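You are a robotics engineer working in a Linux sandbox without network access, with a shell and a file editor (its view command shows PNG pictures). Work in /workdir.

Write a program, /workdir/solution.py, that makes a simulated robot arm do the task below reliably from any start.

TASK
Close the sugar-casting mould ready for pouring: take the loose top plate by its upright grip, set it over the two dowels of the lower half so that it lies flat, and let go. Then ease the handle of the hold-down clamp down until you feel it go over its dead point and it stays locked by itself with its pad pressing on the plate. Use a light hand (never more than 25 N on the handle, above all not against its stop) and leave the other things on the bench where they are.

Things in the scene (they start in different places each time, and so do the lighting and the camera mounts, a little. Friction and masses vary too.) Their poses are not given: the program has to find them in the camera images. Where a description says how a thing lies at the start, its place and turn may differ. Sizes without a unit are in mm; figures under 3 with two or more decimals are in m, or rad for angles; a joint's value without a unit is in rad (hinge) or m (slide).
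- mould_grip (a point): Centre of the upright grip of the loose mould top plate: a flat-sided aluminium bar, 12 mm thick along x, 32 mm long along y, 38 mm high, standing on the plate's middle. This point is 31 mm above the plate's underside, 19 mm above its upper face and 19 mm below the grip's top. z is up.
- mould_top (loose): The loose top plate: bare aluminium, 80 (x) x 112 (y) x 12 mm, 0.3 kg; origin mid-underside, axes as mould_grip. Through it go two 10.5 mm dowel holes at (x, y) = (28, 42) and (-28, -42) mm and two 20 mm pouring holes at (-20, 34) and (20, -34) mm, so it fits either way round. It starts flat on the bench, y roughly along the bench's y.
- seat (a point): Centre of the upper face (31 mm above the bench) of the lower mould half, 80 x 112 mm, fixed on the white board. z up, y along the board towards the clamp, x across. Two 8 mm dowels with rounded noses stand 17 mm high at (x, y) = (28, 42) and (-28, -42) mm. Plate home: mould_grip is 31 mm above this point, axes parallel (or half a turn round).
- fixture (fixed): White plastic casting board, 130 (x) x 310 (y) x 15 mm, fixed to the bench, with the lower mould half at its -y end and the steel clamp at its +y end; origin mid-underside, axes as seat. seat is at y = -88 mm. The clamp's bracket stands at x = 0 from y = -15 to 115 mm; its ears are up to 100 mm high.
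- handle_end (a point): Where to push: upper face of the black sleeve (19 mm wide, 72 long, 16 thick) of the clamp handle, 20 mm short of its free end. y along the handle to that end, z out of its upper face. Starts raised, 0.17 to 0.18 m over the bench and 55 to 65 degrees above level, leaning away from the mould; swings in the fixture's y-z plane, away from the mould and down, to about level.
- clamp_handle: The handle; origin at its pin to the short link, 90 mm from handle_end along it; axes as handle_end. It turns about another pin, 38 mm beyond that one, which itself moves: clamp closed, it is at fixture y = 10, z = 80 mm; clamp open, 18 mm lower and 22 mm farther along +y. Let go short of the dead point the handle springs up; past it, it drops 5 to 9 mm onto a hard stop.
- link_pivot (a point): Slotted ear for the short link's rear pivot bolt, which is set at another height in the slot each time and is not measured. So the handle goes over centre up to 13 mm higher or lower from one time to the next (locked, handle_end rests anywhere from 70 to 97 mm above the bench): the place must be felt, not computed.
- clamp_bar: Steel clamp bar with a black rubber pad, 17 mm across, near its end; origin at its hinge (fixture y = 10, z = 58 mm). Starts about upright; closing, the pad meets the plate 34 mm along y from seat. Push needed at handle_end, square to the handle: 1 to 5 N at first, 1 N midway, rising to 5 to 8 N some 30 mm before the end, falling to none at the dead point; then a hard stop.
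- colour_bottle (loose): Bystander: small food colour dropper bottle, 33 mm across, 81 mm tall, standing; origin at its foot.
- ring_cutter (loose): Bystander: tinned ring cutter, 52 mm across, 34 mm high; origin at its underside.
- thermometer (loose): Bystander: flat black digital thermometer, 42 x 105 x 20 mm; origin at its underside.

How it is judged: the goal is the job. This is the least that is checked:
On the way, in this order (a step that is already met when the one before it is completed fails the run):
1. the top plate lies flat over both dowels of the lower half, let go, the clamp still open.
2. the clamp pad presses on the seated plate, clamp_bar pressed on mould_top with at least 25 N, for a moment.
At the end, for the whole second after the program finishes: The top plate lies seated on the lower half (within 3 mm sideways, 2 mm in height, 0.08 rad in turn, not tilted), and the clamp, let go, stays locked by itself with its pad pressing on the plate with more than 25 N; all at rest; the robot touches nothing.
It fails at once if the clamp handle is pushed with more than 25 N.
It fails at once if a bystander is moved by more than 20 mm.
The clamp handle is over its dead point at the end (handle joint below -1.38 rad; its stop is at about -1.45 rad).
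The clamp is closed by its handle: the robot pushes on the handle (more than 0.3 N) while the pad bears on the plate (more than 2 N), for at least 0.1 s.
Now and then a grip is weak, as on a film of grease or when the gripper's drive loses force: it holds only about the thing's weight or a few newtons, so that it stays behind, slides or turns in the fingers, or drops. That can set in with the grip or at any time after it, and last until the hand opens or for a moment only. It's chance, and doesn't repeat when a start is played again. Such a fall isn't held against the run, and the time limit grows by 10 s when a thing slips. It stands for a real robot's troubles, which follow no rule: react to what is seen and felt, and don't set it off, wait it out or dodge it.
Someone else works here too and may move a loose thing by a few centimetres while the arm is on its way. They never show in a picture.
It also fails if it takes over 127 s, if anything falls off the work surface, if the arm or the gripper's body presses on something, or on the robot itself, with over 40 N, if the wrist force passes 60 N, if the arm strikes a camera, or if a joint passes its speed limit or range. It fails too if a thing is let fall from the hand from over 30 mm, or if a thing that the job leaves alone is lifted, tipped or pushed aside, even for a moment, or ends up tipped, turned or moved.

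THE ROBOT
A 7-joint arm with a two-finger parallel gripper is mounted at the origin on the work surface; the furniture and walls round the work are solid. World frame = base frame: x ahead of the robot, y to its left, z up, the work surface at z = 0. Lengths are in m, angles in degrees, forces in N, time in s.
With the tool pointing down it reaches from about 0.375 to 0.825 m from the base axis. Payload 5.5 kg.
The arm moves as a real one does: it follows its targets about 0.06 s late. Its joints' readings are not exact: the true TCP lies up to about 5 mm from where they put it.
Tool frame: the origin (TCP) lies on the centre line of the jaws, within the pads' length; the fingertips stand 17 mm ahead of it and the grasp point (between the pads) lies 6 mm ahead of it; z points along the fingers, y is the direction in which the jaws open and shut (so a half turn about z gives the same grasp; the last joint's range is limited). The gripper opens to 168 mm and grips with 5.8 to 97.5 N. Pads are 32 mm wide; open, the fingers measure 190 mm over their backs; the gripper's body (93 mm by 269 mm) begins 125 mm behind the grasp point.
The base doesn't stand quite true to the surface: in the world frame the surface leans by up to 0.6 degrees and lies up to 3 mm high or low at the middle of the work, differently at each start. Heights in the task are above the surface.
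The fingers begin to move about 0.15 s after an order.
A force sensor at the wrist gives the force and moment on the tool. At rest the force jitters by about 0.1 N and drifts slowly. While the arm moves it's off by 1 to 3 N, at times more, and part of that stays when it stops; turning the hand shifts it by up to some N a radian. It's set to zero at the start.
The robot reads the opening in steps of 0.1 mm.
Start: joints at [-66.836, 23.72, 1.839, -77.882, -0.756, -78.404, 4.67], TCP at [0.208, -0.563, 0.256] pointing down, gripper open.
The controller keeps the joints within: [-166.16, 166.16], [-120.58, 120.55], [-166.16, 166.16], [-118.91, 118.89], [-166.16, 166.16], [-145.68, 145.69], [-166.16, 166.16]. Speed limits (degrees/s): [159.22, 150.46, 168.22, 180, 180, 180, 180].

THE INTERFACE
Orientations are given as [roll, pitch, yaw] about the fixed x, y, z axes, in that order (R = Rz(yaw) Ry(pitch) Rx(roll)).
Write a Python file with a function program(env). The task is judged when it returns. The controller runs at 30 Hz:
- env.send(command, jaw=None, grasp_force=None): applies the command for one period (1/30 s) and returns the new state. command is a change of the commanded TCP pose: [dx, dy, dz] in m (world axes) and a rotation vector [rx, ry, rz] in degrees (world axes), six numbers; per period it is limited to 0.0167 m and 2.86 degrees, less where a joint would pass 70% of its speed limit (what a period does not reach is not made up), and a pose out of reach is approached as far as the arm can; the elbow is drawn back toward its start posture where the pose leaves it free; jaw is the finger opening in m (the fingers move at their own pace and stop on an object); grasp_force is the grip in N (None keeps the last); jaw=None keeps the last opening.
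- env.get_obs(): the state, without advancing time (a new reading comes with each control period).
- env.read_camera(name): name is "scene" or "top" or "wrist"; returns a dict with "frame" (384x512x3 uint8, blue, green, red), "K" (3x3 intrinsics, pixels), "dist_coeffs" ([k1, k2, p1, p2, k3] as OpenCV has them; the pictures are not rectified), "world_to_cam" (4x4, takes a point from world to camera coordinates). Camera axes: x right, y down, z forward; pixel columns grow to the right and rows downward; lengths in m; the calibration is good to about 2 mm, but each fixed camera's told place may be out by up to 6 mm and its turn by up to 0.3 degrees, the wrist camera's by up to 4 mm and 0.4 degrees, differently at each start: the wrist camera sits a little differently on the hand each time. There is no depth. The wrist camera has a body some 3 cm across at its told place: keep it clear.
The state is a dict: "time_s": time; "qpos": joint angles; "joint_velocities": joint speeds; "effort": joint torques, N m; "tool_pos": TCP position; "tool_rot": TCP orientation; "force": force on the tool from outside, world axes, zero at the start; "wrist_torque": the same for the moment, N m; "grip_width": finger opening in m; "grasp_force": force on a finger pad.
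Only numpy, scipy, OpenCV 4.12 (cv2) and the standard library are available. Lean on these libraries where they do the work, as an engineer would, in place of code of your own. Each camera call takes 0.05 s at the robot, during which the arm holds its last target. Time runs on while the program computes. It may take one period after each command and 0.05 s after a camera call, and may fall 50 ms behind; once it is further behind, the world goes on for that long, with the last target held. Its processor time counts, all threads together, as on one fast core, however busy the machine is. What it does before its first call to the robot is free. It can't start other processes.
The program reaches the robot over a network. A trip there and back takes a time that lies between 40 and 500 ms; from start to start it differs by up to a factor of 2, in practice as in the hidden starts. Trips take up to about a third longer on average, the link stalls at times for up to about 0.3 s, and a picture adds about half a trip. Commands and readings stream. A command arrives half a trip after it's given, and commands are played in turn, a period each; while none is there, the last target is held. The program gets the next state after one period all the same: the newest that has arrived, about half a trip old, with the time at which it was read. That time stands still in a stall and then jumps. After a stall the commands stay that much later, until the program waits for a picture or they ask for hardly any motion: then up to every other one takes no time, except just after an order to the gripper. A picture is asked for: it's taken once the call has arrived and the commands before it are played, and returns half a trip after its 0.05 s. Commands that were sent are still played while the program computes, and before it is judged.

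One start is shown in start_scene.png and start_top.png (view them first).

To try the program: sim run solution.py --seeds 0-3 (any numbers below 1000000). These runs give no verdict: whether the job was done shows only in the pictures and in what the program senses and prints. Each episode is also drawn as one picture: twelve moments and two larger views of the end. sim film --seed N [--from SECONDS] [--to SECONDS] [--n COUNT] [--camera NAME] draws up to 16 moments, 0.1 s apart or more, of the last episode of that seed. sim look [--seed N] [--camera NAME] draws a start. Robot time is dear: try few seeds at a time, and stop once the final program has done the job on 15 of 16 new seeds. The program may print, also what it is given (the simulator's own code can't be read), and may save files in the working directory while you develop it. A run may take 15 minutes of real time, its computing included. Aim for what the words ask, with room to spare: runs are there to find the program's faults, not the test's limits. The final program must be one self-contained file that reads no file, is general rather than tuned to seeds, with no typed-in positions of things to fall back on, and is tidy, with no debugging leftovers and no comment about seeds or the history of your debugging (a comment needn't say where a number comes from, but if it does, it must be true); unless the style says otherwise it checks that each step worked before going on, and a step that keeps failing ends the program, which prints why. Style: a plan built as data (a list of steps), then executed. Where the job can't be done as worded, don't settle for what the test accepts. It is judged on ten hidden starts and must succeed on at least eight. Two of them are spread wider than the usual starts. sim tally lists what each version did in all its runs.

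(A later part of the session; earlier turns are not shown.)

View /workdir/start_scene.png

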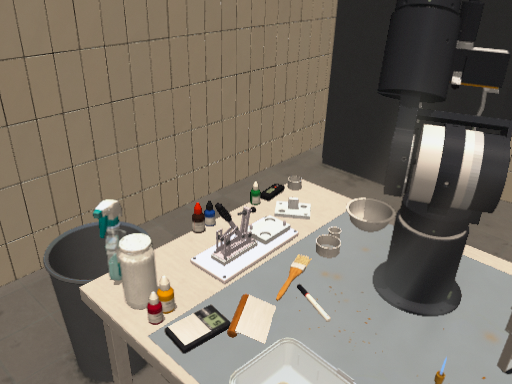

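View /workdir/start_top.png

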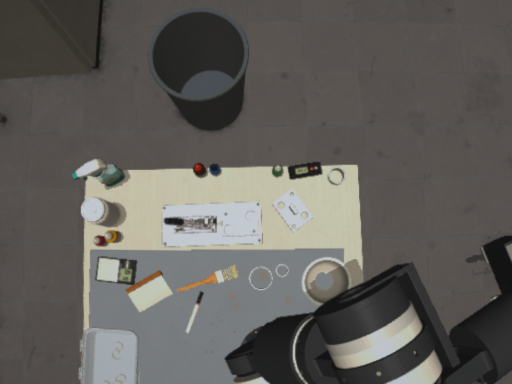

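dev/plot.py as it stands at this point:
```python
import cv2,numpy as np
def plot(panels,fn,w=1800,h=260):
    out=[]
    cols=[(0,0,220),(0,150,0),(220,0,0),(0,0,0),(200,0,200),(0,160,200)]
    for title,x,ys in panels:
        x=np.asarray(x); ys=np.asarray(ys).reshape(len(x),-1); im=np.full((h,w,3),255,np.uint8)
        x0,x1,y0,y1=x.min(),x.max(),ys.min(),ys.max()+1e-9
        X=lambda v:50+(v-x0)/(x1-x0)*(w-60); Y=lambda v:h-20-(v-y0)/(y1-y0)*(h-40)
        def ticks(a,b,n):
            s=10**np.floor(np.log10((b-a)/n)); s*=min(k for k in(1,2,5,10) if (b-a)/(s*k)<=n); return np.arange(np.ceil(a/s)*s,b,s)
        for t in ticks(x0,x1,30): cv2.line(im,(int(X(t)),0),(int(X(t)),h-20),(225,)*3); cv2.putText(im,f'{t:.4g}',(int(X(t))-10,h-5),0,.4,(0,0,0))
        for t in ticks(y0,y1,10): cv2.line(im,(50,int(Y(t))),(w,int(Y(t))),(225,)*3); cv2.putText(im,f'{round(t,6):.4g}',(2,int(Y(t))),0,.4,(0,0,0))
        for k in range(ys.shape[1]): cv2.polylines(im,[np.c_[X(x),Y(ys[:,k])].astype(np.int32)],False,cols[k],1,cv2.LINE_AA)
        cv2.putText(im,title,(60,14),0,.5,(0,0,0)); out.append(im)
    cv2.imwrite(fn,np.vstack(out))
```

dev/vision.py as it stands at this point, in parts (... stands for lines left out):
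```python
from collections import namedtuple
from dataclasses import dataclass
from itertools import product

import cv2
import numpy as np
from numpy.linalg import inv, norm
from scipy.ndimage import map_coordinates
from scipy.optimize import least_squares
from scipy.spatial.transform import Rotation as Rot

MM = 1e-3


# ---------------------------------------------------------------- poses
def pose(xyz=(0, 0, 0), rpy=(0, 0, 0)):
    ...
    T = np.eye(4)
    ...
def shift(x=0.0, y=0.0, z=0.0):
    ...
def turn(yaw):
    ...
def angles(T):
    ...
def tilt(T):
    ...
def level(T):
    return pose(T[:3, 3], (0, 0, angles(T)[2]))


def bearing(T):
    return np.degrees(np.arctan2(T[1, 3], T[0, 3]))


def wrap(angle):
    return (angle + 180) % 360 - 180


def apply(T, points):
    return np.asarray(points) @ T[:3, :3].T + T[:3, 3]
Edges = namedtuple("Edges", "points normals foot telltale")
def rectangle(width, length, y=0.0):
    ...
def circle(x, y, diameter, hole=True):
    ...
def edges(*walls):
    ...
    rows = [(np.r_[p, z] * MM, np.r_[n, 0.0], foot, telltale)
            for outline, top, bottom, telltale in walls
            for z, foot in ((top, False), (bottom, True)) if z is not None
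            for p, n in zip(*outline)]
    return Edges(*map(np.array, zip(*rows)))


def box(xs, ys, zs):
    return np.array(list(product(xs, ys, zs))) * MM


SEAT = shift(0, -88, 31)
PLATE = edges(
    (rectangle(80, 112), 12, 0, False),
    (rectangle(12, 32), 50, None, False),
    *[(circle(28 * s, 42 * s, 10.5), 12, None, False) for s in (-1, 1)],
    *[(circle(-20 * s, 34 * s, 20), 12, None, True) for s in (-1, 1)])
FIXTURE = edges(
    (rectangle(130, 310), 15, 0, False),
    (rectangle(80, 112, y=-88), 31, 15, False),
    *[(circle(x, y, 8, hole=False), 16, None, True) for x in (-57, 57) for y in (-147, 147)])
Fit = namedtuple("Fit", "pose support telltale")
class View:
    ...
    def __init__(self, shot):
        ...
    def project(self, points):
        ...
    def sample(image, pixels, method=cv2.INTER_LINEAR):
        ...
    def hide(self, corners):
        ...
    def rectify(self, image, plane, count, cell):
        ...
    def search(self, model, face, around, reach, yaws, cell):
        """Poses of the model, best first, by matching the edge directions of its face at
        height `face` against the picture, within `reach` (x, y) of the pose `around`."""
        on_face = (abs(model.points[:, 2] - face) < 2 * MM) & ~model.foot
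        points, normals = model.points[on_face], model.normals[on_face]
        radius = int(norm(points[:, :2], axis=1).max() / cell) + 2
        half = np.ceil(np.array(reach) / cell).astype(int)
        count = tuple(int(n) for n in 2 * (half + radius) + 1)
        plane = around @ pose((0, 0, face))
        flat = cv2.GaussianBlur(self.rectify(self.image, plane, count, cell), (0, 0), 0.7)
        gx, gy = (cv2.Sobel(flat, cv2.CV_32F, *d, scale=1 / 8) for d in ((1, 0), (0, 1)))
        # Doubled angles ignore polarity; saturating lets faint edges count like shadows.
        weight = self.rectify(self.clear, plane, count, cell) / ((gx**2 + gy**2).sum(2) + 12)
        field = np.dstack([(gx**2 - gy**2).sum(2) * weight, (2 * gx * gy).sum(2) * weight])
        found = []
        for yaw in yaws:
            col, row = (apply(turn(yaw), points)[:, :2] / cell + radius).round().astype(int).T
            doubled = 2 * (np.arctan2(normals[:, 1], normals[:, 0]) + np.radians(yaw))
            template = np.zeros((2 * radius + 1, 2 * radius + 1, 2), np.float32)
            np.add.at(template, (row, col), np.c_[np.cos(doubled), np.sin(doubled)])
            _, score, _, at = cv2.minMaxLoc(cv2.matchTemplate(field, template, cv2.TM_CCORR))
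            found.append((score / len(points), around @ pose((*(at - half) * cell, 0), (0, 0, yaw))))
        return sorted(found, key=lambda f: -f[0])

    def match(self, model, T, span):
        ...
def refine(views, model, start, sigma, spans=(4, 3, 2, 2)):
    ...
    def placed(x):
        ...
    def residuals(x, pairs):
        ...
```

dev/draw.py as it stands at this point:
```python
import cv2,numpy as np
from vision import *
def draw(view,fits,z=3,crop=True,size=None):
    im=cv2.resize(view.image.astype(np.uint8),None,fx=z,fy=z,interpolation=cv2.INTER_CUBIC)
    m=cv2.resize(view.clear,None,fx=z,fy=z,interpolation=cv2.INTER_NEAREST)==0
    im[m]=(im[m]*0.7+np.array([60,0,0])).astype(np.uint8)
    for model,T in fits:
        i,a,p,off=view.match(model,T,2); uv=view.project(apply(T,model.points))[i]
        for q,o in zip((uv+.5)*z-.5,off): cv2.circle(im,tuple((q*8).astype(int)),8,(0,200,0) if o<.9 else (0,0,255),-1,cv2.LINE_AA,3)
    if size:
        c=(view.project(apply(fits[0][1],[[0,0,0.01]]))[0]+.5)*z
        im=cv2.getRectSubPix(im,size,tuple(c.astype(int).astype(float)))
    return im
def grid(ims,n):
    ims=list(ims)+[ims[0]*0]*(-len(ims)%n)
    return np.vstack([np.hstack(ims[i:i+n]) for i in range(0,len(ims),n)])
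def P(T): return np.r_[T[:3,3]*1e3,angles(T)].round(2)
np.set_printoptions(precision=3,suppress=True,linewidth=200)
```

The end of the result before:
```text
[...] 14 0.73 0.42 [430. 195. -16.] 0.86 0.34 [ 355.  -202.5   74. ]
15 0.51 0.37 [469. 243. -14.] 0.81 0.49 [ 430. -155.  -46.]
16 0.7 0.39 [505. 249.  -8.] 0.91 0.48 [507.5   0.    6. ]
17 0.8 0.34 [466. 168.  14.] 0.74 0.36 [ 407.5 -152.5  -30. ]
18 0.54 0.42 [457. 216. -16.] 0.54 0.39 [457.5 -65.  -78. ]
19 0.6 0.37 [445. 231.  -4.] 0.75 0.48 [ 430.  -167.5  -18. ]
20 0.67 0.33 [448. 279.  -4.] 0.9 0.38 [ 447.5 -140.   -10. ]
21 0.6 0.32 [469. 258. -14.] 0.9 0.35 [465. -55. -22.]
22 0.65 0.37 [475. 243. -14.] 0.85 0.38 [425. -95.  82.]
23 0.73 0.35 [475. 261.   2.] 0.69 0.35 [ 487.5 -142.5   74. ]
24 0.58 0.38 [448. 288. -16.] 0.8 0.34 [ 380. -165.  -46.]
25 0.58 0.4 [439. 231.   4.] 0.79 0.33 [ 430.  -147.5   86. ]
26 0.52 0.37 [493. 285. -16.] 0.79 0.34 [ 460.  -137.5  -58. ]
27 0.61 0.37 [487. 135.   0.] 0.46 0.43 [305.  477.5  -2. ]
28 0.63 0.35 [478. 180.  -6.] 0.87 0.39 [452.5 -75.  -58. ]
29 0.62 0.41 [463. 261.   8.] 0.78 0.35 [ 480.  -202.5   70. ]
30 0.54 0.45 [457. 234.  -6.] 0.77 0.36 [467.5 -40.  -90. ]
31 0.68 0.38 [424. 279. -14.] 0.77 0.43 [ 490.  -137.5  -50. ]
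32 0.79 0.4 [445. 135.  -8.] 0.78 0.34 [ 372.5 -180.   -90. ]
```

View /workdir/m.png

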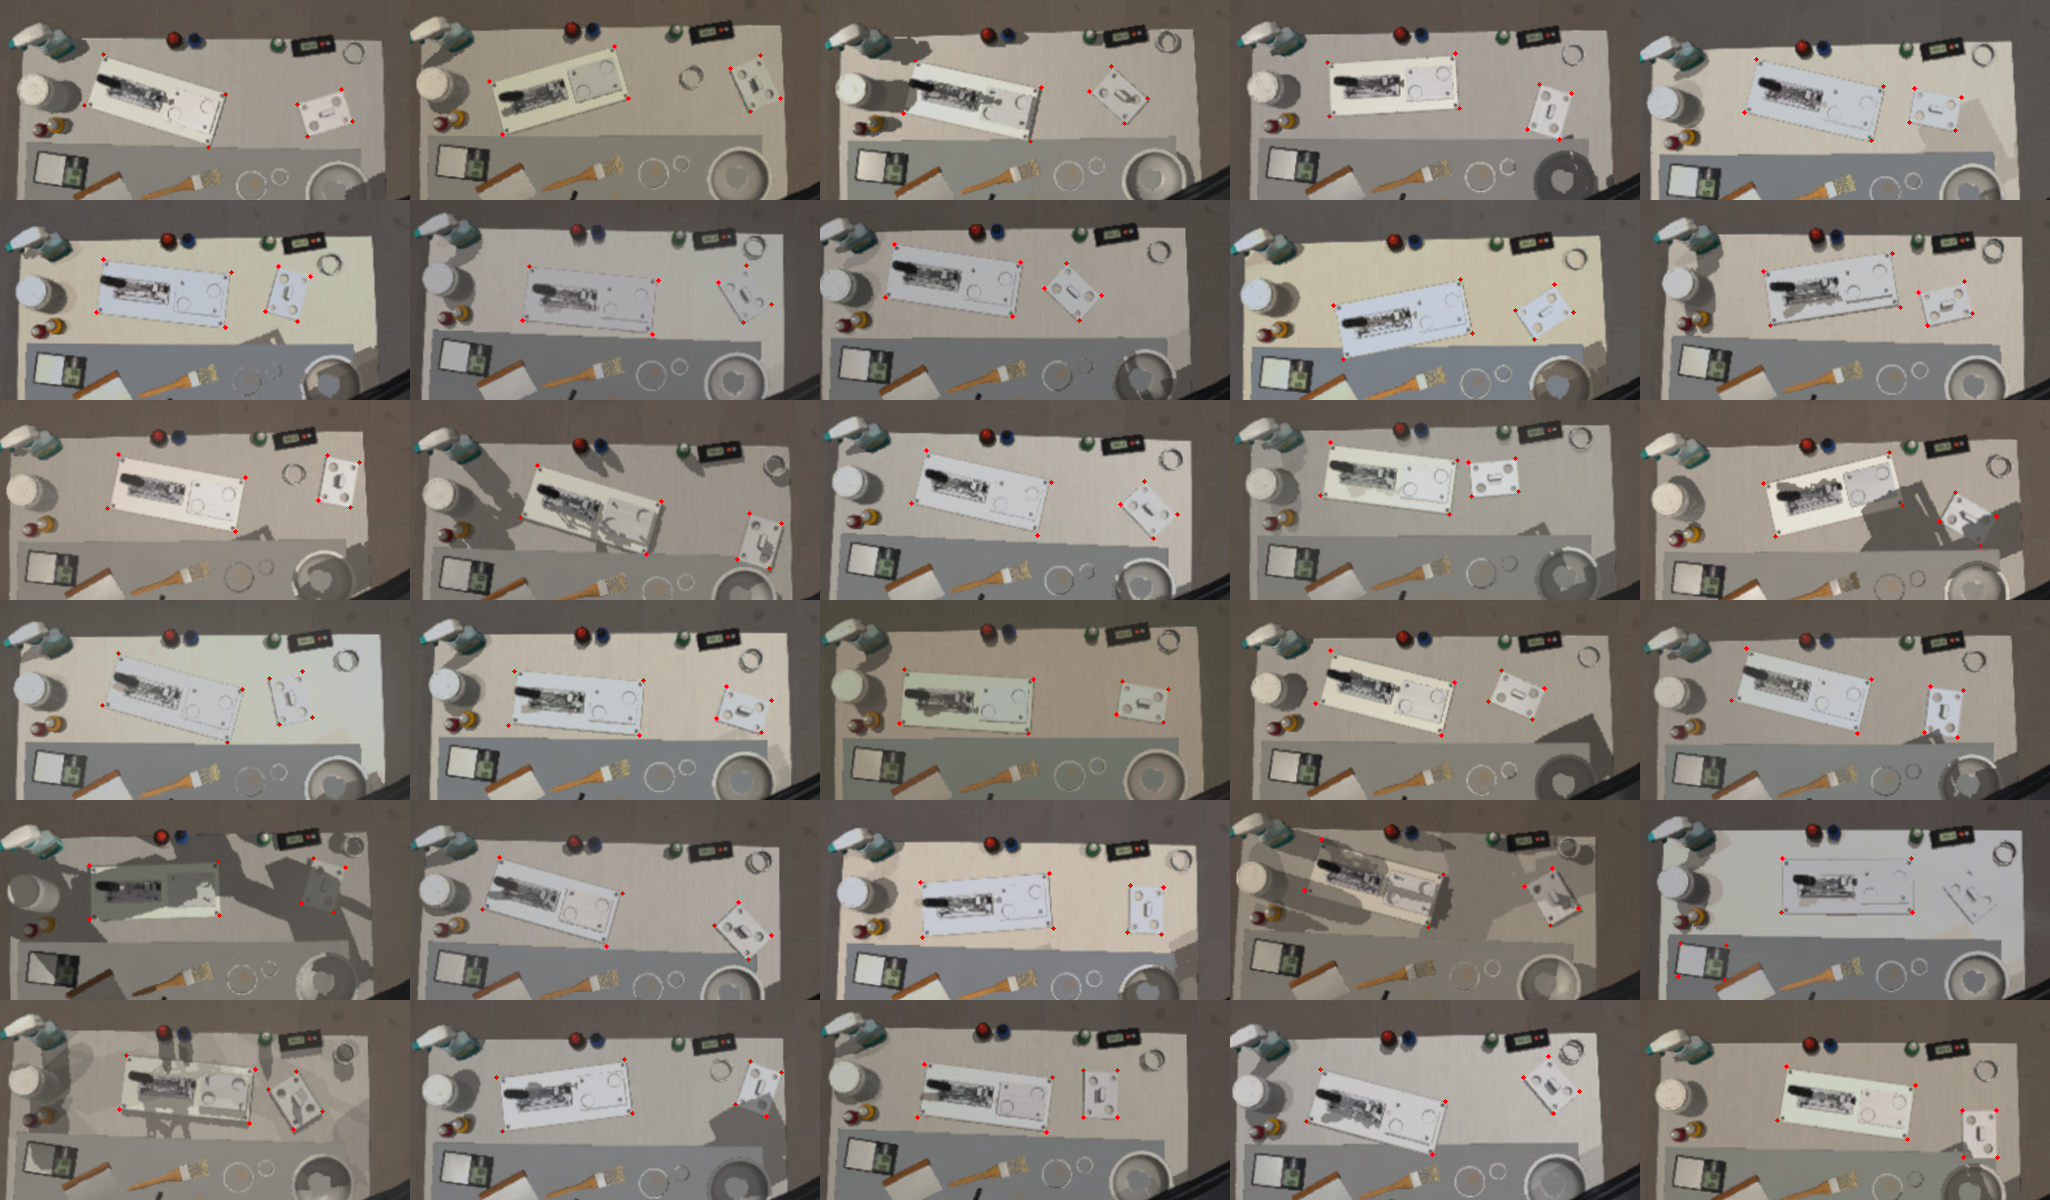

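```bash
cd /workdir; for s in 24 6 15 20 25 1; do sim look --seed $s --camera scene; done; cat > dev/t5.py <<'E'
import sys; sys.path.insert(0,'dev')
from draw import *
import pickle,time
pics,log=pickle.load(open('data/p1.pkl','rb'))
ims=[]
for i,j in zip((27,9,18,23,28,2),range(33,39)):
    c=dict(pics[0]); c['frame']=cv2.imread(f'pics/look_{i}.png'); v=View(c)
    c=dict(pics[1]); c['frame']=cv2.imread(f'pics/look_{j}.png'); w=View(c)
    ims.append(np.hstack([cv2.resize(v.image[140:280,240:400].astype(np.uint8),None,fx=3,fy=3),cv2.resize(w.image[140:280,220:380].astype(np.uint8),None,fx=3,fy=3)]))
    f=v.search(FIXTURE,.015,pose((.55,0,0)),(.25,.5),range(-90,90,2),.003); F=f[0][1]
    v.hide(apply(F,box((-65,65),(-155,155),(15,))))
    p=v.search(PLATE,.012,pose((.55,0,0)),(.25,.5),range(-90,90,4),.0025)
    cs=[]
    for s,T in p:
        if all(norm(T[:3,3]-U[:3,3])>.03 for U in cs) and len(cs)<4:
            cs.append(T); r=refine([v],PLATE,T,(5,5,5,1,1,5),(2,2))
            q=w.search(PLATE,.012,T,(.08,.08),(-6,-3,0,3,6),.0025)[0]; r2=refine([w],PLATE,q[1],(5,5,5,1,1,5),(2,2))
            print(i,round(s,2),P(T)[[0,1,5]],np.round(r[1:],2),'scene',round(q[0],2),np.round(r2[1:],2))
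cv2.imwrite('m.png',grid(ims,2))
E
python3 dev/t5.py
```

View /workdir/m.png

```text
picture: /workdir/pics/look_33.png
picture: /workdir/pics/look_34.png
picture: /workdir/pics/look_35.png
picture: /workdir/pics/look_36.png
picture: /workdir/pics/look_37.png
picture: /workdir/pics/look_38.png
27 0.46 [305.  477.5  -2. ] [0.46 0.15] scene 0.5 [0.5 0. ]
27 0.43 [ 470. -160.  -50.] [0.68 0.58] scene 0.46 [0.72 0.81]
27 0.35 [ 570. -250.  -90.] [0.23 0.08] scene 0.16 [0.28 0.21]
27 0.33 [ 590.  -117.5    6. ] [0.24 0.12] scene 0.27 [0.28 0.27]
9 0.51 [ 467.5 -170.   -58. ] [0.86 0.75] scene 0.66 [0.75 0.96]
9 0.47 [315. 495.  -6.] [0.47 0.19] scene 0.5 [0.41 0.17]
9 0.3 [ 585. -100.    6.] [0.25 0.12] scene 0.27 [0.26 0.25]
9 0.28 [615.  -92.5  10. ] [0.32 0.06] scene 0.27 [0.24 0.15]
18 0.54 [457.5 -65.  -78. ] [0.79 0.56] scene 0.64 [0.83 0.94]
18 0.39 [ 572.5 -222.5   -2. ] [0.33 0.1 ] scene 0.18 [0.26 0.31]
18 0.31 [300. 485. -18.] [0.28 0.23] scene 0.51 [0.52 0.12]
18 0.29 [ 580.  -112.5   10. ] [0.28 0.1 ] scene 0.33 [0.26 0.1 ]
23 0.69 [ 487.5 -142.5   74. ] [0.9  0.83] scene 0.3 [0.3  0.15]
23 0.35 [ 580.  -192.5   -2. ] [0.32 0.23] scene 0.3 [0.29 0.29]
23 0.33 [577.5 275.   14. ] [0.35 0.67] scene 0.22 [0.31 0.19]
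23 0.29 [617.5 -70.   22. ] [0.29 0.17] scene 0.23 [0.29 0.29]
28 0.87 [452.5 -75.  -58. ] [0.93 0.92] scene 0.23 [0.32 0.12]
28 0.39 [577.5  70.   -2. ] [0.4  0.21] scene 0.2 [0.3  0.31]
28 0.36 [ 557.5 -212.5   86. ] [0.34 0.1 ] scene 0.24 [0.29 0.23]
28 0.36 [305. 495. -10.] [0.33 0.17] scene 0.53 [0.54 0.19]
2 0.82 [ 492.5 -195.   -66. ] [0.96 0.94] scene 0.27 [0.35 0.33]
2 0.52 [302.5 500.   -2. ] [0.52 0.15] scene 0.51 [0.49 0.15]
2 0.33 [600.  -92.5  10. ] [0.23 0.12] scene 0.26 [0.27 0.12]
2 0.28 [630. -85.  14.] [0.19 0.15] scene 0.25 [0.32 0.25]
```

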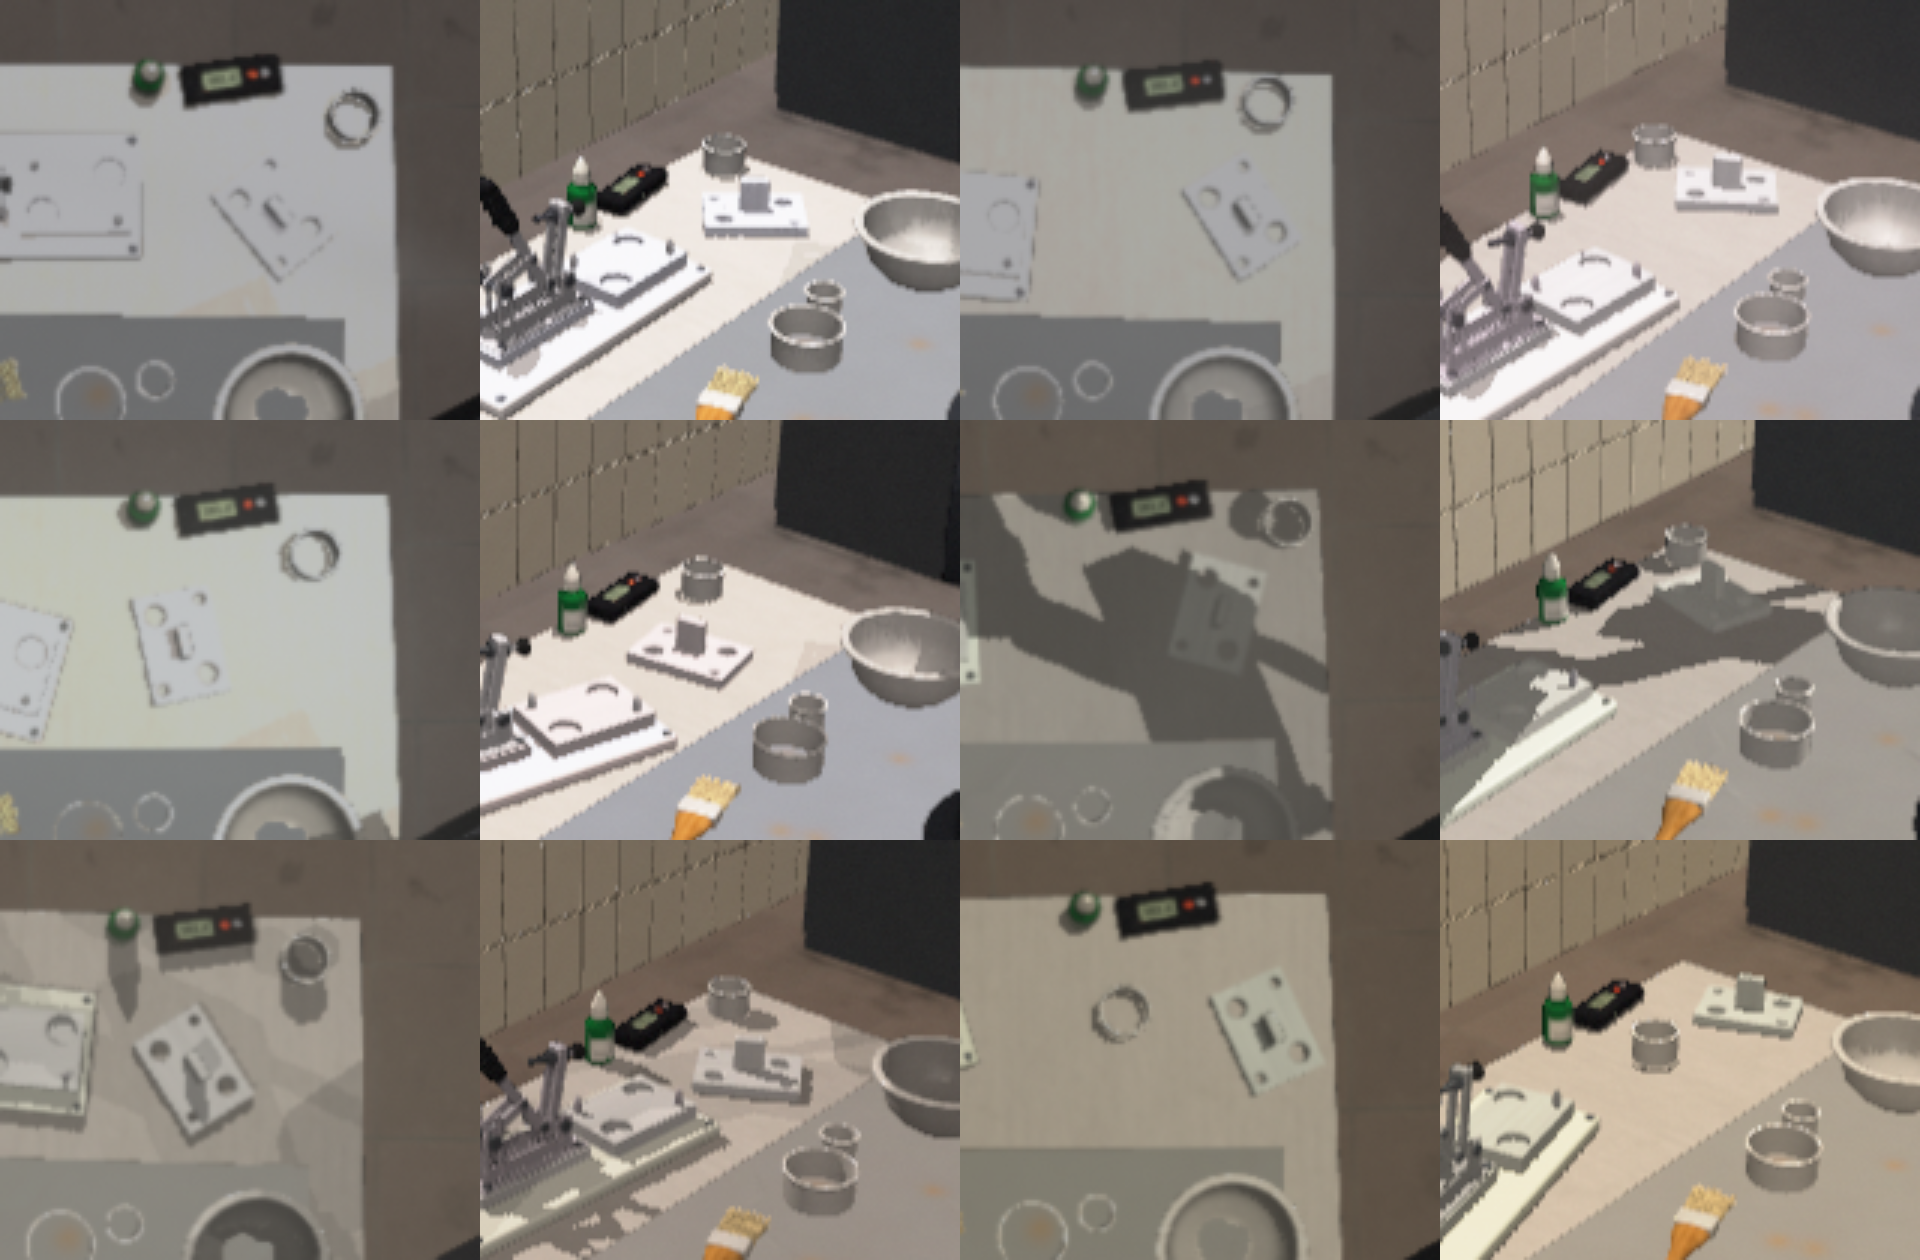

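```bash
cd /workdir; cat > dev/head.py <<'E'
"""Close a sugar-casting mould: set the top plate over its dowels, then lock the toggle clamp.

The board and the plate are found by fitting edge models of their known shapes to the
pictures. Seating the plate and taking the clamp over its dead point are done by feel.
PLAN, at the end of the file, lists the steps and where to take up again if one fails.
"""
E
cat > dev/rest.py <<'E'


def find(view, model, face, around, reach, yaws, cell, sigma, tries=1):
    """Search, then refine the `tries` best distinct places; the fits, best first."""
    starts = []
    for _, T in view.search(model, face * MM, around, np.array(reach) * MM, yaws, cell * MM):
        if len(starts) < tries and all(distance(T, other) > 30 * MM for other in starts):
            starts.append(T)
    return sorted((refine([view], model, T, sigma) for T in starts), key=quality, reverse=True)


def quality(fit):
    return fit.support + fit.telltale / 2


def convincing(fit):
    return fit.support > 0.45 and fit.telltale > 0.3


def allow_for_tilt(view, fit, leans, sigma):
    """Fit the plate again from the given (roll, pitch) leans; keep the first fit unless a
    leaning one is clearly better."""
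    best = max((refine([view], PLATE, fit.pose @ pose(rpy=(*lean, 0)), sigma, (6, 4, 3, 2, 2))
                for lean in leans), key=quality)
    return best if quality(best) > quality(fit) + 0.1 else fit


def brightness(view, points):
    """Median grey level where these points are seen."""
    return np.median(view.sample(view.image, view.project(points)[None]).mean(2))


# ---------------------------------------------------------------- robot

RATE = 30
DOWN = pose(rpy=(180, 0, 0))
HAND = turn(-90) @ DOWN              # pointing down, jaws along x, camera on the -y side
GRASP = shift(z=31 + 7) @ HAND       # tool in the plate's frame, fingertips 9 mm above it
FINGERTIP = 17
JAW_OPEN, JAW_WIDE, JAW_PUSH = 42 * MM, 130 * MM, 4 * MM
GRIP_FORCE = 45.0


class Failure(Exception):
    """A step did not work."""


class Arm:
    """Smooth and guarded motions on top of the incremental command interface."""

    def __init__(self, env):
        self.env = env
        self.state = env.get_obs()
        self.target = self.tool
        self.home = self.tool
        self.mount = inv(self.tool) @ inv(env.read_camera("wrist")["world_to_cam"])
        self.carrying = False

    @property
    def tool(self):
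        return pose(self.state["tool_pos"], self.state["tool_rot"])

    @property
    def holding(self):
        return 9 * MM < self.state["grip_width"] < 16 * MM

    def step(self, T=None, **gripper):
        """Command the pose for one period; say whether a new reading came."""
        T = self.target if T is None else T
        spin = Rot.from_matrix(T[:3, :3] @ self.target[:3, :3].T).as_rotvec(degrees=True)
        before = self.state["time_s"]
        self.state = self.env.send(np.r_[T[:3, 3] - self.target[:3, 3], spin], **gripper)
        self.target = T
        if self.carrying and not self.holding:
            self.carrying = False
            raise Failure("the plate slipped out of the fingers")
        return self.state["time_s"] > before

    def wait(self, seconds):
        """Hold still; returns the mean force meanwhile."""
        forces = []
        while len(forces) < seconds * RATE:
            if self.step():
                forces.append(self.state["force"])
        return np.mean(forces, axis=0)

    def settle(self):
        """Wait until the arm has caught up with its target and is at rest."""
        recent = deque(maxlen=5)
        for _ in range(2 * RATE):
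            if self.step():
                recent.append(self.tool)
            if (len(recent) == recent.maxlen and distance(recent[0], recent[-1]) < 0.4 * MM
                    and distance(self.tool, self.target) < 2 * MM):
                return
        if distance(self.tool, self.target) > 6 * MM:
            self.target = self.tool
            raise Failure("the arm did not reach its target")

    def move(self, goal, speed=0.2, settle=True, max_force=20.0):
        """Straight minimum-jerk move at a mean `speed`. The hand turns the way that keeps
        the last joint in range; an unexpected vertical force stops and backs off the move."""
        def coordinates(T):
            roll, pitch, yaw = angles(T @ DOWN)
            return np.r_[T[:3, 3], roll, pitch, bearing(T) + wrap(yaw - bearing(T))]

        def at(s):
            x = start + change * s
            return pose(x[:3], x[3:]) @ DOWN

        start, rest = coordinates(self.target), self.state["force"][2]
        change = coordinates(goal) - start
        seconds = max(norm(change[:3]) / speed, norm(change[3:]) / 42, 0.5,
                      np.sqrt(norm(change[:3]) / 0.12))
        t = np.linspace(0, 1, int(seconds * RATE) + 1)[1:]
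        for s in t**3 * (10 - 15 * t + 6 * t**2):
            self.step(at(s))
            if abs(self.state["force"][2] - rest) > max_force:
                self.rise(15)
                raise Failure("the hand ran into something")
        if settle:
            self.settle()

    def rise(self, height):
        """Go straight up by `height` mm from where the tool is, at once."""
        goal = self.target.copy()
        goal[2, 3] = max(self.tool[2, 3], goal[2, 3]) + height * MM
        for T in np.linspace(self.target, goal, 9)[1:]:
            self.step(T)

    def lower(self, depth, speed, touch):
        """Go down at most `depth` mm at `speed` mm/s, giving way to sideways forces, until
        the force from below reaches `touch`. Returns whether it did."""
        rest, forces = self.wait(0.2), deque(maxlen=3)
        floor, fresh = self.target[2, 3] - depth * MM, True
        while self.target[2, 3] > floor:
            forces.append(self.state["force"] - rest)
            force = np.mean(forces, axis=0)
            if force[2] > touch:
                return True
            give = np.clip(force[:2] - np.clip(force[:2], -2, 2), -4, 4)
            fresh = self.step(shift(*give / RATE, -speed / RATE) @ self.target if fresh else None)
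        return self.wait(0.5)[2] - rest[2] > touch

    def set_jaws(self, width):
        """Order an opening and wait until the fingers have got there or are stopped."""
        self.step(jaw=width, grasp_force=GRIP_FORCE)
        widths = deque(maxlen=6)
        first = self.state["grip_width"]
        for _ in range(2 * RATE):
            if self.step():
                widths.append(self.state["grip_width"])
            moved = abs(self.state["grip_width"] - first) > MM or abs(width - first) < 2 * MM
            if moved and len(widths) == widths.maxlen and np.ptp(widths) < 0.3 * MM:
                return

    def look(self):
        """Wrist picture with the hand masked out, and the tool's pose when it was taken."""
        view = View(self.env.read_camera("wrist"))
        self.step()
        tool = view.pose @ inv(self.mount)
        half = self.state["grip_width"] / MM / 2
        for side in (-1, 1):
            tip = box((-18, 18), side * np.array([half - 4, half + 13]), (FINGERTIP + 2,))
            root = box((-20, 20), side * np.array([half - 4, half + 36]), (-25, -120))
            view.hide(apply(tool, np.r_[tip, root]))
        view.hide(apply(tool, box((-47, 28), (-135, 135), (-120, -150))))
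        return view, tool


# ---------------------------------------------------------------- the job

TRAVEL_Z = 260      # TCP height that clears everything on the bench
CARRY_Z = 95        # height of the carried plate's underside, above the tallest bystander
HOVER = 24          # plate above the seat while it is lined up: 7 mm over the dowels
LEAN = 25           # the pushing hand leans towards the mould, away from what stands beyond
HANDLE_LIMIT = 14.0
FLAT = (6, 6, 5, 0.7, 0.7, 5)       # uncertainty of a thing that lies level
BENCH = shift(x=530), (260, 520)    # centre and half-widths of the area within reach


class Job:
    """What is known so far. Poses are in the world; `held` is the plate's in the tool."""

    def __init__(self, env):
        self.arm = Arm(env)
        self.fixture = self.plate = self.held = self.picked_from = None
        self.camera_offset = 0.0
        self.ruled_out = []
        self.follow_through = 7.0

    @property
    def seat(self):
        return self.fixture @ SEAT


def camera_above(job, spot):
    """Tool pose at travel height that has the wrist camera straight above the spot."""
    T = pose((*spot[:2, 3], TRAVEL_Z * MM), (0, 0, bearing(spot) - 10)) @ HAND
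    T[:2, 3] -= (T[:3, :3] @ job.arm.mount[:3, 3])[:2]
    return T


def climb(arm):
    T = arm.target.copy()
    if T[2, 3] < (TRAVEL_Z - 20) * MM:
        T[2, 3] = (TRAVEL_Z - 20) * MM
        arm.move(T, settle=False, max_force=30)


def facing_arm(plate):
    """Of the plate's two equivalent poses, the one whose grasp suits the last joint."""
    return plate if abs(wrap(angles(plate)[2] - bearing(plate) - 25)) <= 90 else plate @ turn(180)


def find_fixture(job):
    """Find the board in the top picture; the clamp's end of it is the darker one."""
    view = View(job.arm.env.read_camera("top"))
    board = edges_between(FIXTURE, 14, 17)
    fit = find(view, board, 15, *BENCH, range(-90, 90, 2), 3, FLAT, tries=3)[0]
    if not convincing(fit):
        raise Failure("no casting board in the top picture")
    bracket = box(range(-16, 17, 4), range(40, 111, 5), (40,))
    job.fixture = min((level(fit.pose), level(fit.pose) @ turn(180)),
                      key=lambda T: brightness(view, apply(T, bracket)))


def find_plate(job):
    """Find the loose plate from above, with the arm out of the picture."""
    arm = job.arm
    if distance(arm.target, arm.home) > 10 * MM:
        climb(arm)
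        arm.move(arm.home, speed=0.25)
    view = View(arm.env.read_camera("top"))
    if job.picked_from is None:
        view.hide(apply(job.fixture, box((-60, 60), (-150, 150), (15,))))
    for T in job.ruled_out:
        view.hide(apply(T, box((-40, 40), (-56, 56), (12,))))
    fit = find(view, PLATE, 12, *BENCH, range(-90, 90, 4), 2.5, FLAT, tries=6)[0]
    job.plate = level(fit.pose)


def measure_fixture(job):
    arm = job.arm
    arm.step(jaw=JAW_WIDE)
    arm.move(camera_above(job, job.fixture @ shift(y=-30)), speed=0.25)
    view, _ = arm.look()
    fit = find(view, FIXTURE, 15, job.fixture, (25, 25), np.arange(-4, 4.1, 1), 1.5, FLAT)[0]
    if not convincing(fit):
        raise Failure("the wrist camera does not see the board")
    job.fixture = fit.pose


def measure_plate(job):
    """Look at the plate from above. Once it has been handled it may lie high or aslant."""
    arm = job.arm
    climb(arm)
    arm.step(jaw=JAW_WIDE)
    arm.move(camera_above(job, job.plate))
    view, _ = arm.look()
    handled = job.picked_from is not None
    fits = [fit for height in ((0, 20, 40) if handled else (0,))
            for fit in find(view, PLATE, 12, pose((*job.plate[:2, 3], height * MM)), (100, 100),
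                            range(-90, 90, 4), 2, FLAT, tries=2)]
    fit = max(fits, key=quality)
    if handled:
        fit = allow_for_tilt(view, fit, product((-12, 0, 12), repeat=2), (8, 8, 15, 12, 12, 6))
    if not convincing(fit):
        if not handled:
            job.ruled_out.append(job.plate)
        raise Failure("the wrist camera does not see the plate")
    job.plate = facing_arm(fit.pose)


def grasp_pose(plate):
    return (plate if tilt(plate) > 4 else level(plate)) @ GRASP


def reach_for_plate(job):
    """Bring the open fingers just over the grip, following the plate if it was moved."""
    arm = job.arm
    arm.step(jaw=JAW_OPEN)
    for _ in range(3):
        arm.move(grasp_pose(job.plate) @ shift(z=-48))
        view, _ = arm.look()
        fit = find(view, PLATE, 12, job.plate, (60, 60), range(-30, 31, 3), 1.5, FLAT)[0]
        if job.picked_from is not None:
            fit = allow_for_tilt(view, fit, [(0, 0)], (8, 8, 15, 8, 8, 6))
        if not convincing(fit):
            raise Failure("the plate is no longer where it was seen")
        moved, job.plate = distance(fit.pose, job.plate), fit.pose
        if moved < 8 * MM:
            return
    raise Failure("the plate does not stay put")


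def grasp_plate(job):
    arm = job.arm
    goal = grasp_pose(job.plate)
    arm.move(goal @ shift(z=-35), settle=False)
    arm.move(goal, speed=0.025, max_force=6)
    arm.set_jaws(0.0)
    if not arm.holding:
        raise Failure("the fingers did not close on the grip")
    arm.carrying = True
    job.picked_from = arm.target
    job.held = inv(goal) @ job.plate
    measure_held(job)
    # The jaws centre the grip, so what the camera sees as an offset is its own.
    job.camera_offset = job.held[1, 3]


def measure_held(job):
    """Measure how the plate sits in the fingers; returns the picture and the tool's pose."""
    view, tool = job.arm.look()
    sigma = (6, 6, 10, 0.7, 0.7, 2)
    for slid in (0, 10, 20):
        fit = find(view, PLATE, 12, tool @ job.held @ shift(z=-slid), (15, 15), (-3, 0, 3), 1, sigma)[0]
        fit = allow_for_tilt(view, fit, [(-8, 0), (8, 0)], (6, 6, 10, 10, 0.7, 2))
        if convincing(fit):
            job.held = inv(tool) @ fit.pose
            return view, tool
    raise Failure("the plate is not seen in the fingers")


def lift_plate(job):
    """Lift a little and see that the plate came along, then up to carrying height."""
    arm, before = job.arm, job.held
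    arm.move(shift(z=20) @ arm.target, speed=0.04)
    measure_held(job)
    if distance(job.held, before) > 5 * MM:
        raise Failure("the plate slides in the fingers")
    height = (arm.target @ job.held)[2, 3] / MM
    arm.move(shift(z=max(CARRY_Z - height, 0)) @ arm.target, settle=False)


def holding_at(job, plate):
    """Tool pose that puts the held plate at the given pose; a slight lean is left as it is."""
    held = job.held
    if tilt(GRASP @ held) < 3:
        held = inv(GRASP) @ level(GRASP @ held)
    return level(plate) @ inv(held)


def carry_plate(job):
    """Carry the plate to just short of the seat, where it stays clear of the raised pad."""
    job.arm.move(holding_at(job, job.seat @ shift(y=-30, z=CARRY_Z - 31)), speed=0.15)
    measure_held(job)


def line_up(job):
    """Hover over the dowels and correct until plate and board agree in one picture."""
    arm = job.arm
    arm.move(holding_at(job, job.seat @ shift(z=HOVER)), speed=0.06, max_force=8)
    for _ in range(4):
        view, tool = measure_held(job)
        view.hide(apply(tool @ job.held, box((-42, 42), (-58, 58), (0, 12))))
        fit = refine([view], FIXTURE, job.fixture, (4, 4, 2, 0.3, 0.3, 0.3))
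        if convincing(fit):
            job.fixture = fit.pose
        goal = holding_at(job, job.seat @ shift(z=HOVER))
        error = inv(job.seat) @ tool @ job.held
        if norm(error[:2, 3]) < 0.7 * MM and abs(angles(error)[2]) < 0.6:
            return
        goal[:3, 3] += arm.target[:3, 3] - tool[:3, 3]
        arm.move(goal, max_force=8)
    if norm(error[:2, 3]) > 2 * MM:
        raise Failure("the plate will not line up with the dowels")


def seat_plate(job):
    """Lower the plate until it bears; that must be on the lower half, not on a dowel."""
    arm = job.arm
    touched = arm.lower(HOVER + 10, speed=6, touch=5)
    gap = (inv(job.seat) @ arm.tool @ job.held)[2, 3]
    if touched and gap > 6 * MM:
        arm.move(holding_at(job, job.seat @ shift(z=HOVER)), speed=0.04)
        raise Failure("the plate caught on a dowel")


def release_plate(job):
    """Let go, back off, and see that the plate lies flat on the seat."""
    arm = job.arm
    arm.carrying = False
    arm.set_jaws(JAW_OPEN)
    job.plate = job.seat
    arm.move(shift(z=55) @ arm.target, speed=0.08)
    view, _ = arm.look()
    fit = find(view, PLATE, 12, job.seat, (20, 20), range(-12, 13, 3), 1, FLAT)[0]
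    fit = allow_for_tilt(view, fit, [(-6, 0), (6, 0), (0, -6), (0, 6)], (8, 8, 15, 8, 8, 6))
    error = inv(job.seat) @ fit.pose
    if not (convincing(fit) and norm(error[:2, 3]) < 3.5 * MM and abs(error[2, 3]) < 6 * MM
            and tilt(error) < 4 and abs(angles(error)[2]) < 4):
        raise Failure("the plate does not lie flat on the seat")
    job.fixture = job.fixture @ shift(x=job.camera_offset / MM)


def put_down(job):
    """Free the hand after a failure; a plate still held is first set down where it was taken."""
    arm = job.arm
    if arm.carrying:
        back = job.picked_from
        if distance(arm.target, back) > 40 * MM:
            high = max(arm.target[2, 3], GRASP[2, 3] + CARRY_Z * MM)
            arm.move(shift(z=(high - arm.target[2, 3]) / MM) @ arm.target, settle=False)
            arm.move(shift(z=(high - back[2, 3]) / MM) @ back, speed=0.15, settle=False)
            arm.move(shift(z=30) @ back)
        arm.lower((arm.target[2, 3] - back[2, 3]) / MM + 5, speed=10, touch=2.5)
        arm.carrying = False
    if job.held is not None:
        job.plate, job.held = level(arm.tool @ job.held), None
    arm.set_jaws(JAW_OPEN)


def handle_frame(angle):
    """The handle at `angle` degrees above level, in the fixture: origin at its moving pin.
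    That pin swings about the bar's hinge, mostly while the handle is steep."""
    swing = 80 * np.clip(angle / 60, 0, 1)**2
    return shift(0, 10, 58) @ pose(rpy=(-swing, 0, 0)) @ shift(z=22) @ pose(rpy=(swing + angle, 0, 0))


def pushing_pose(job, angle):
    """Tool pose with the fingertips' nearer edge on the sleeve at that handle angle. The
    hand is half a turn from its grasping pose, which keeps the last joint far from its limit."""
    along = np.interp(angle, (LEAN, 60), (136, 120))
    above = 8 + 16 * abs(np.sin(np.radians(angle - LEAN)))
    tip = (handle_frame(angle) @ shift(0, along, above))[:3, 3]
    return level(job.fixture) @ pose(tip, (LEAN, 0, 0)) @ turn(180) @ HAND @ shift(z=-FINGERTIP)


def reach_for_handle(job):
    arm = job.arm
    start = pushing_pose(job, 73)
    climb(arm)
    arm.step(jaw=JAW_PUSH)
    arm.move(shift(z=45) @ start, settle=False)
    arm.move(start, speed=0.06, max_force=8)


def push_handle(job):
    """Swing the handle down by feel. The push rises to a peak as the pad bears and fades
    towards the dead point; a short follow-through, ended by any new contact, takes it over."""
    arm = job.arm
    rest, forces = arm.wait(0.4), deque(maxlen=4)
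    angle, peak, faded_at, fresh = 73.0, 0.0, None, True
    mm_per_degree = 128 * np.pi / 180
    while angle > -16:
        forces.append(arm.state["force"] - rest)
        force = np.mean(forces, axis=0)
        push = force @ (job.fixture @ handle_frame(angle))[:3, 2]
        height = arm.tool[2, 3] / MM
        if faded_at is not None:
            if faded_at - height > job.follow_through or push > 3:
                return
        elif norm(force) > HANDLE_LIMIT:
            raise Failure("the handle takes too much force")
        elif angle < 28:
            peak = max(peak, push)
            if peak > 3 and push < max(1.0, 0.2 * peak):
                faded_at = height
        speed = np.interp(angle, (18, 32), (9, 22)) if push > 0.6 * peak or peak < 3 else 5
        if fresh:
            angle -= speed / mm_per_degree / RATE
        fresh = arm.step(pushing_pose(job, angle))
    raise Failure("no dead point was felt")


def check_lock(job):
    """Take the hand away and see that the black sleeve stays down over the board's end."""
    arm = job.arm
    arm.rise(6)
    arm.move(shift(z=30) @ arm.target, speed=0.04, settle=False)
    climb(arm)
    arm.move(level(job.fixture) @ shift(y=30, z=TRAVEL_Z) @ turn(180) @ HAND)
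    view, _ = arm.look()
    sleeve = brightness(view, apply(job.fixture, box((-3, 0, 3), range(126, 147, 4), (85,))))
    beside = brightness(view, apply(job.fixture, box((-35, 35), range(120, 141, 4), (15,))))
    if sleeve > 0.5 * beside:
        job.follow_through += 4
        raise Failure("the handle sprang up again")


def back_off(job):
    job.arm.rise(10)
    climb(job.arm)


# ---------------------------------------------------------------- the plan

@dataclass(frozen=True)
class Step:
    action: object
    resume: object = None       # action to take up again at after a failure; default: this one
    recover: object = None      # done first, to get into a state from which that is possible
    tries: int = 3


PLAN = [
    Step(find_fixture),
    Step(find_plate),
    Step(measure_fixture),
    Step(measure_plate, resume=find_plate),
    Step(reach_for_plate, resume=measure_plate),
    Step(grasp_plate, resume=measure_plate, recover=put_down),
    Step(lift_plate, resume=measure_plate, recover=put_down, tries=4),
    Step(carry_plate, resume=measure_plate, recover=put_down),
    Step(line_up, resume=measure_plate, recover=put_down),
    Step(seat_plate, resume=line_up),
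    Step(release_plate, resume=measure_plate),
    Step(reach_for_handle, recover=back_off),
    Step(push_handle, resume=reach_for_handle, recover=back_off, tries=2),
    Step(check_lock, resume=reach_for_handle),
]


def execute(plan, job):
    """Run the steps in turn; returns whether all of them worked."""
    actions = [step.action for step in plan]
    failures, index = Counter(), 0
    while index < len(plan):
        step = plan[index]
        try:
            step.action(job)
            index += 1
        except Failure as failure:
            failures[step] += 1
            print(f"{step.action.__name__} failed: {failure}")
            if step.recover:
                try:
                    step.recover(job)
                except Failure as trouble:
                    print(f"{step.recover.__name__} failed: {trouble}")
            if failures[step] >= step.tries:
                print(f"Giving up: {step.action.__name__} failed {step.tries} times.")
                return False
            index = actions.index(step.resume or step.action)
    return True


def program(env):
    cv2.setNumThreads(1)
    if execute(PLAN, Job(env)):
        print("The plate is seated and the clamp is locked.")
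E
python3 - <<'E'
v=open('dev/vision.py').read()
v=v.replace("from collections import namedtuple","from collections import Counter, deque, namedtuple").replace("from scipy.ndimage import map_coordinates\n","")
v=v.replace("def wrap(angle)","def distance(A, B):\n    return norm(A[:3, 3] - B[:3, 3])\n\n\ndef wrap(angle)")
v=v.replace("def box(xs",'''def edges_between(model, low, high):
    keep = (model.points[:, 2] > low * MM) & (model.points[:, 2] < high * MM)
    return Edges(*(column[keep] for column in model))


def box(xs''').replace("sum(2) + 12)","sum(2) + 6)")
open('solution.py','w').write(open('dev/head.py').read()+v+open('dev/rest.py').read())
E
sed -i 's/from vision import \*/sys.path.insert(0,"\/workdir"); from solution import */; 1s/^/import sys\n/' dev/draw.py
cat > dev/rec.py <<'E'
"""Development wrapper: runs solution.py and records pictures, fits and states."""
import numpy as np, pickle, types, sys, traceback, time
S=types.ModuleType('sol'); sys.modules['sol']=S
exec(compile(open('/workdir/solution.py').read(),'solution.py','exec'),S.__dict__)
def P(T): return None if T is None else np.r_[T[:3,3]*1e3,S.angles(T)].round(1).tolist()
def run(env,hook=None):
    D=dict(log=[],pics=[],fits=[],marks=[]); cur=['init']; J=[None]
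    class E:
        def get_obs(s): return env.get_obs()
        def send(s,c,**k):
            if hook and J[0]: c,k=hook(S,J[0],cur[0],c,k)
            o=env.send(c,**k); D['log'].append((cur[0],J[0].arm.target.copy() if J[0] else None,o)); return o
        def read_camera(s,n):
            c=env.read_camera(n); D['pics'].append((cur[0],n,c)); return c
    r0=S.refine
    def refine(views,model,start,sigma,*a):
        f=r0(views,model,start,sigma,*a); D['fits'].append((len(D['pics'])-1,'P' if model is S.PLATE else 'F',f.pose,f.support,f.telltale,np.packbits(views[0].clear))); return f
    S.refine=refine
    j0=S.Job
    def Job(e): J[0]=j0(e); return J[0]
    S.Job=Job
    W={}
    def w(f):
        if f is None: return None
        if f not in W:
            def g(job):
                cur[0]=f.__name__; t=job.arm.state['time_s']; ok=False
                try: f(job); ok=True
                finally:
                    D['marks'].append((f.__name__,ok,t,job.arm.state['time_s'],job.fixture,job.plate,job.held,job.arm.tool))
            g.__name__=f.__name__; W[f]=g
        return W[f]
    S.PLAN=[S.Step(w(s.action),w(s.resume),w(s.recover),s.tries) for s in S.PLAN]
    try: S.program(E())
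    except Exception: print(traceback.format_exc())
    finally:
        S.refine=r0; S.Job=j0
        tag='%.2f'%D['pics'][0][2]['K'][0,0]; print('tag',tag)
        pickle.dump(D,open(f'/workdir/data/{tag}.pkl','wb'))
def program(env): run(env)
E
cat > dev/show.py <<'E'
import sys; sys.path.insert(0,'dev')
from draw import *
from plot import plot
import pickle
D=pickle.load(open(f'data/{sys.argv[1]}.pkl','rb'))
for n,ok,t0,t1,F,Pl,H,T in D['marks']:
    print(f'{n:17s}{ok!s:6s}{t0:6.1f}{t1:6.1f}','F',P(F) if F is not None else '', 'P',P(Pl) if Pl is not None else '', 'H',P(GRASP@H) if H is not None else '', ('gap',P(inv(F@SEAT)@T@H)) if n in('line_up','seat_plate') and H is not None else '')
ims=[]
for i,(st,n,c) in enumerate(D['pics']):
    v=View(c); fs=[]; txt=st
    for k,m in (('P',PLATE),('F',FIXTURE)):
        a=[f for f in D['fits'] if f[0]==i and f[1]==k]
        if a:
            b=max(a,key=lambda f:f[3]+f[4]/2); 
            if b[3]+b[4]/2<a[0][3]+a[0][4]/2+.1: b=a[0]
            if not fs: v.clear=np.unpackbits(b[5]).reshape(384,512)
            fs.append((m,b[2])); txt+=f' {k}{b[3]:.2f}/{b[4]:.2f}'; print(i,st,k,P(b[2]),[(float(round(f[3],2)),float(round(f[4],2))) for f in a][:7])
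    if i==0: continue
    if fs: im=draw(v,fs,1.9 if st=='measure_fixture' else 2.5,size=(480,480))
    else: im=cv2.resize(c['frame'][:,64:448],(480,480))
    cv2.putText(im,txt,(5,18),0,.55,(255,0,0),2); ims.append(im)
cv2.imwrite('m.png',grid(ims,4))
pan=[]
for names in (('line_up','seat_plate','release_plate'),('push_handle','check_lock')):
    L=[l for l in D['log'] if l[0] in names]
    if not L: continue
    t=np.array([l[2]['time_s'] for l in L]); f=np.array([l[2]['force'] for l in L]); p=np.array([l[2]['tool_pos'] for l in L]); c=np.array([l[1][:3,3] for l in L])
    pan+=[('force',t,f-f[:10].mean(0)),('z',t,np.minimum(np.c_[p[:,2],c[:,2]],p[:,2].min()+.05)*1e3),('err',t,np.clip((p-c)*1e3,-6,6))]
if pan: plot(pan,'m2.png',h=230)
E
sim run dev/rec.py --seeds 0
```

```text
seed 0: stopped at 31.34 s: the force at the wrist passed 60 N (31.34 s, 2.11 s of it while the program computed)
  peaks (forces smoothed over 0.04 s; joint_speed as a share of its limit): {'wrist_N': 60.81, 'joint_speed': 0.45}
  printed:
    tag 306.88
seed 0 drawn, picture: /workdir/pics/film_3_0.png
1 run
```

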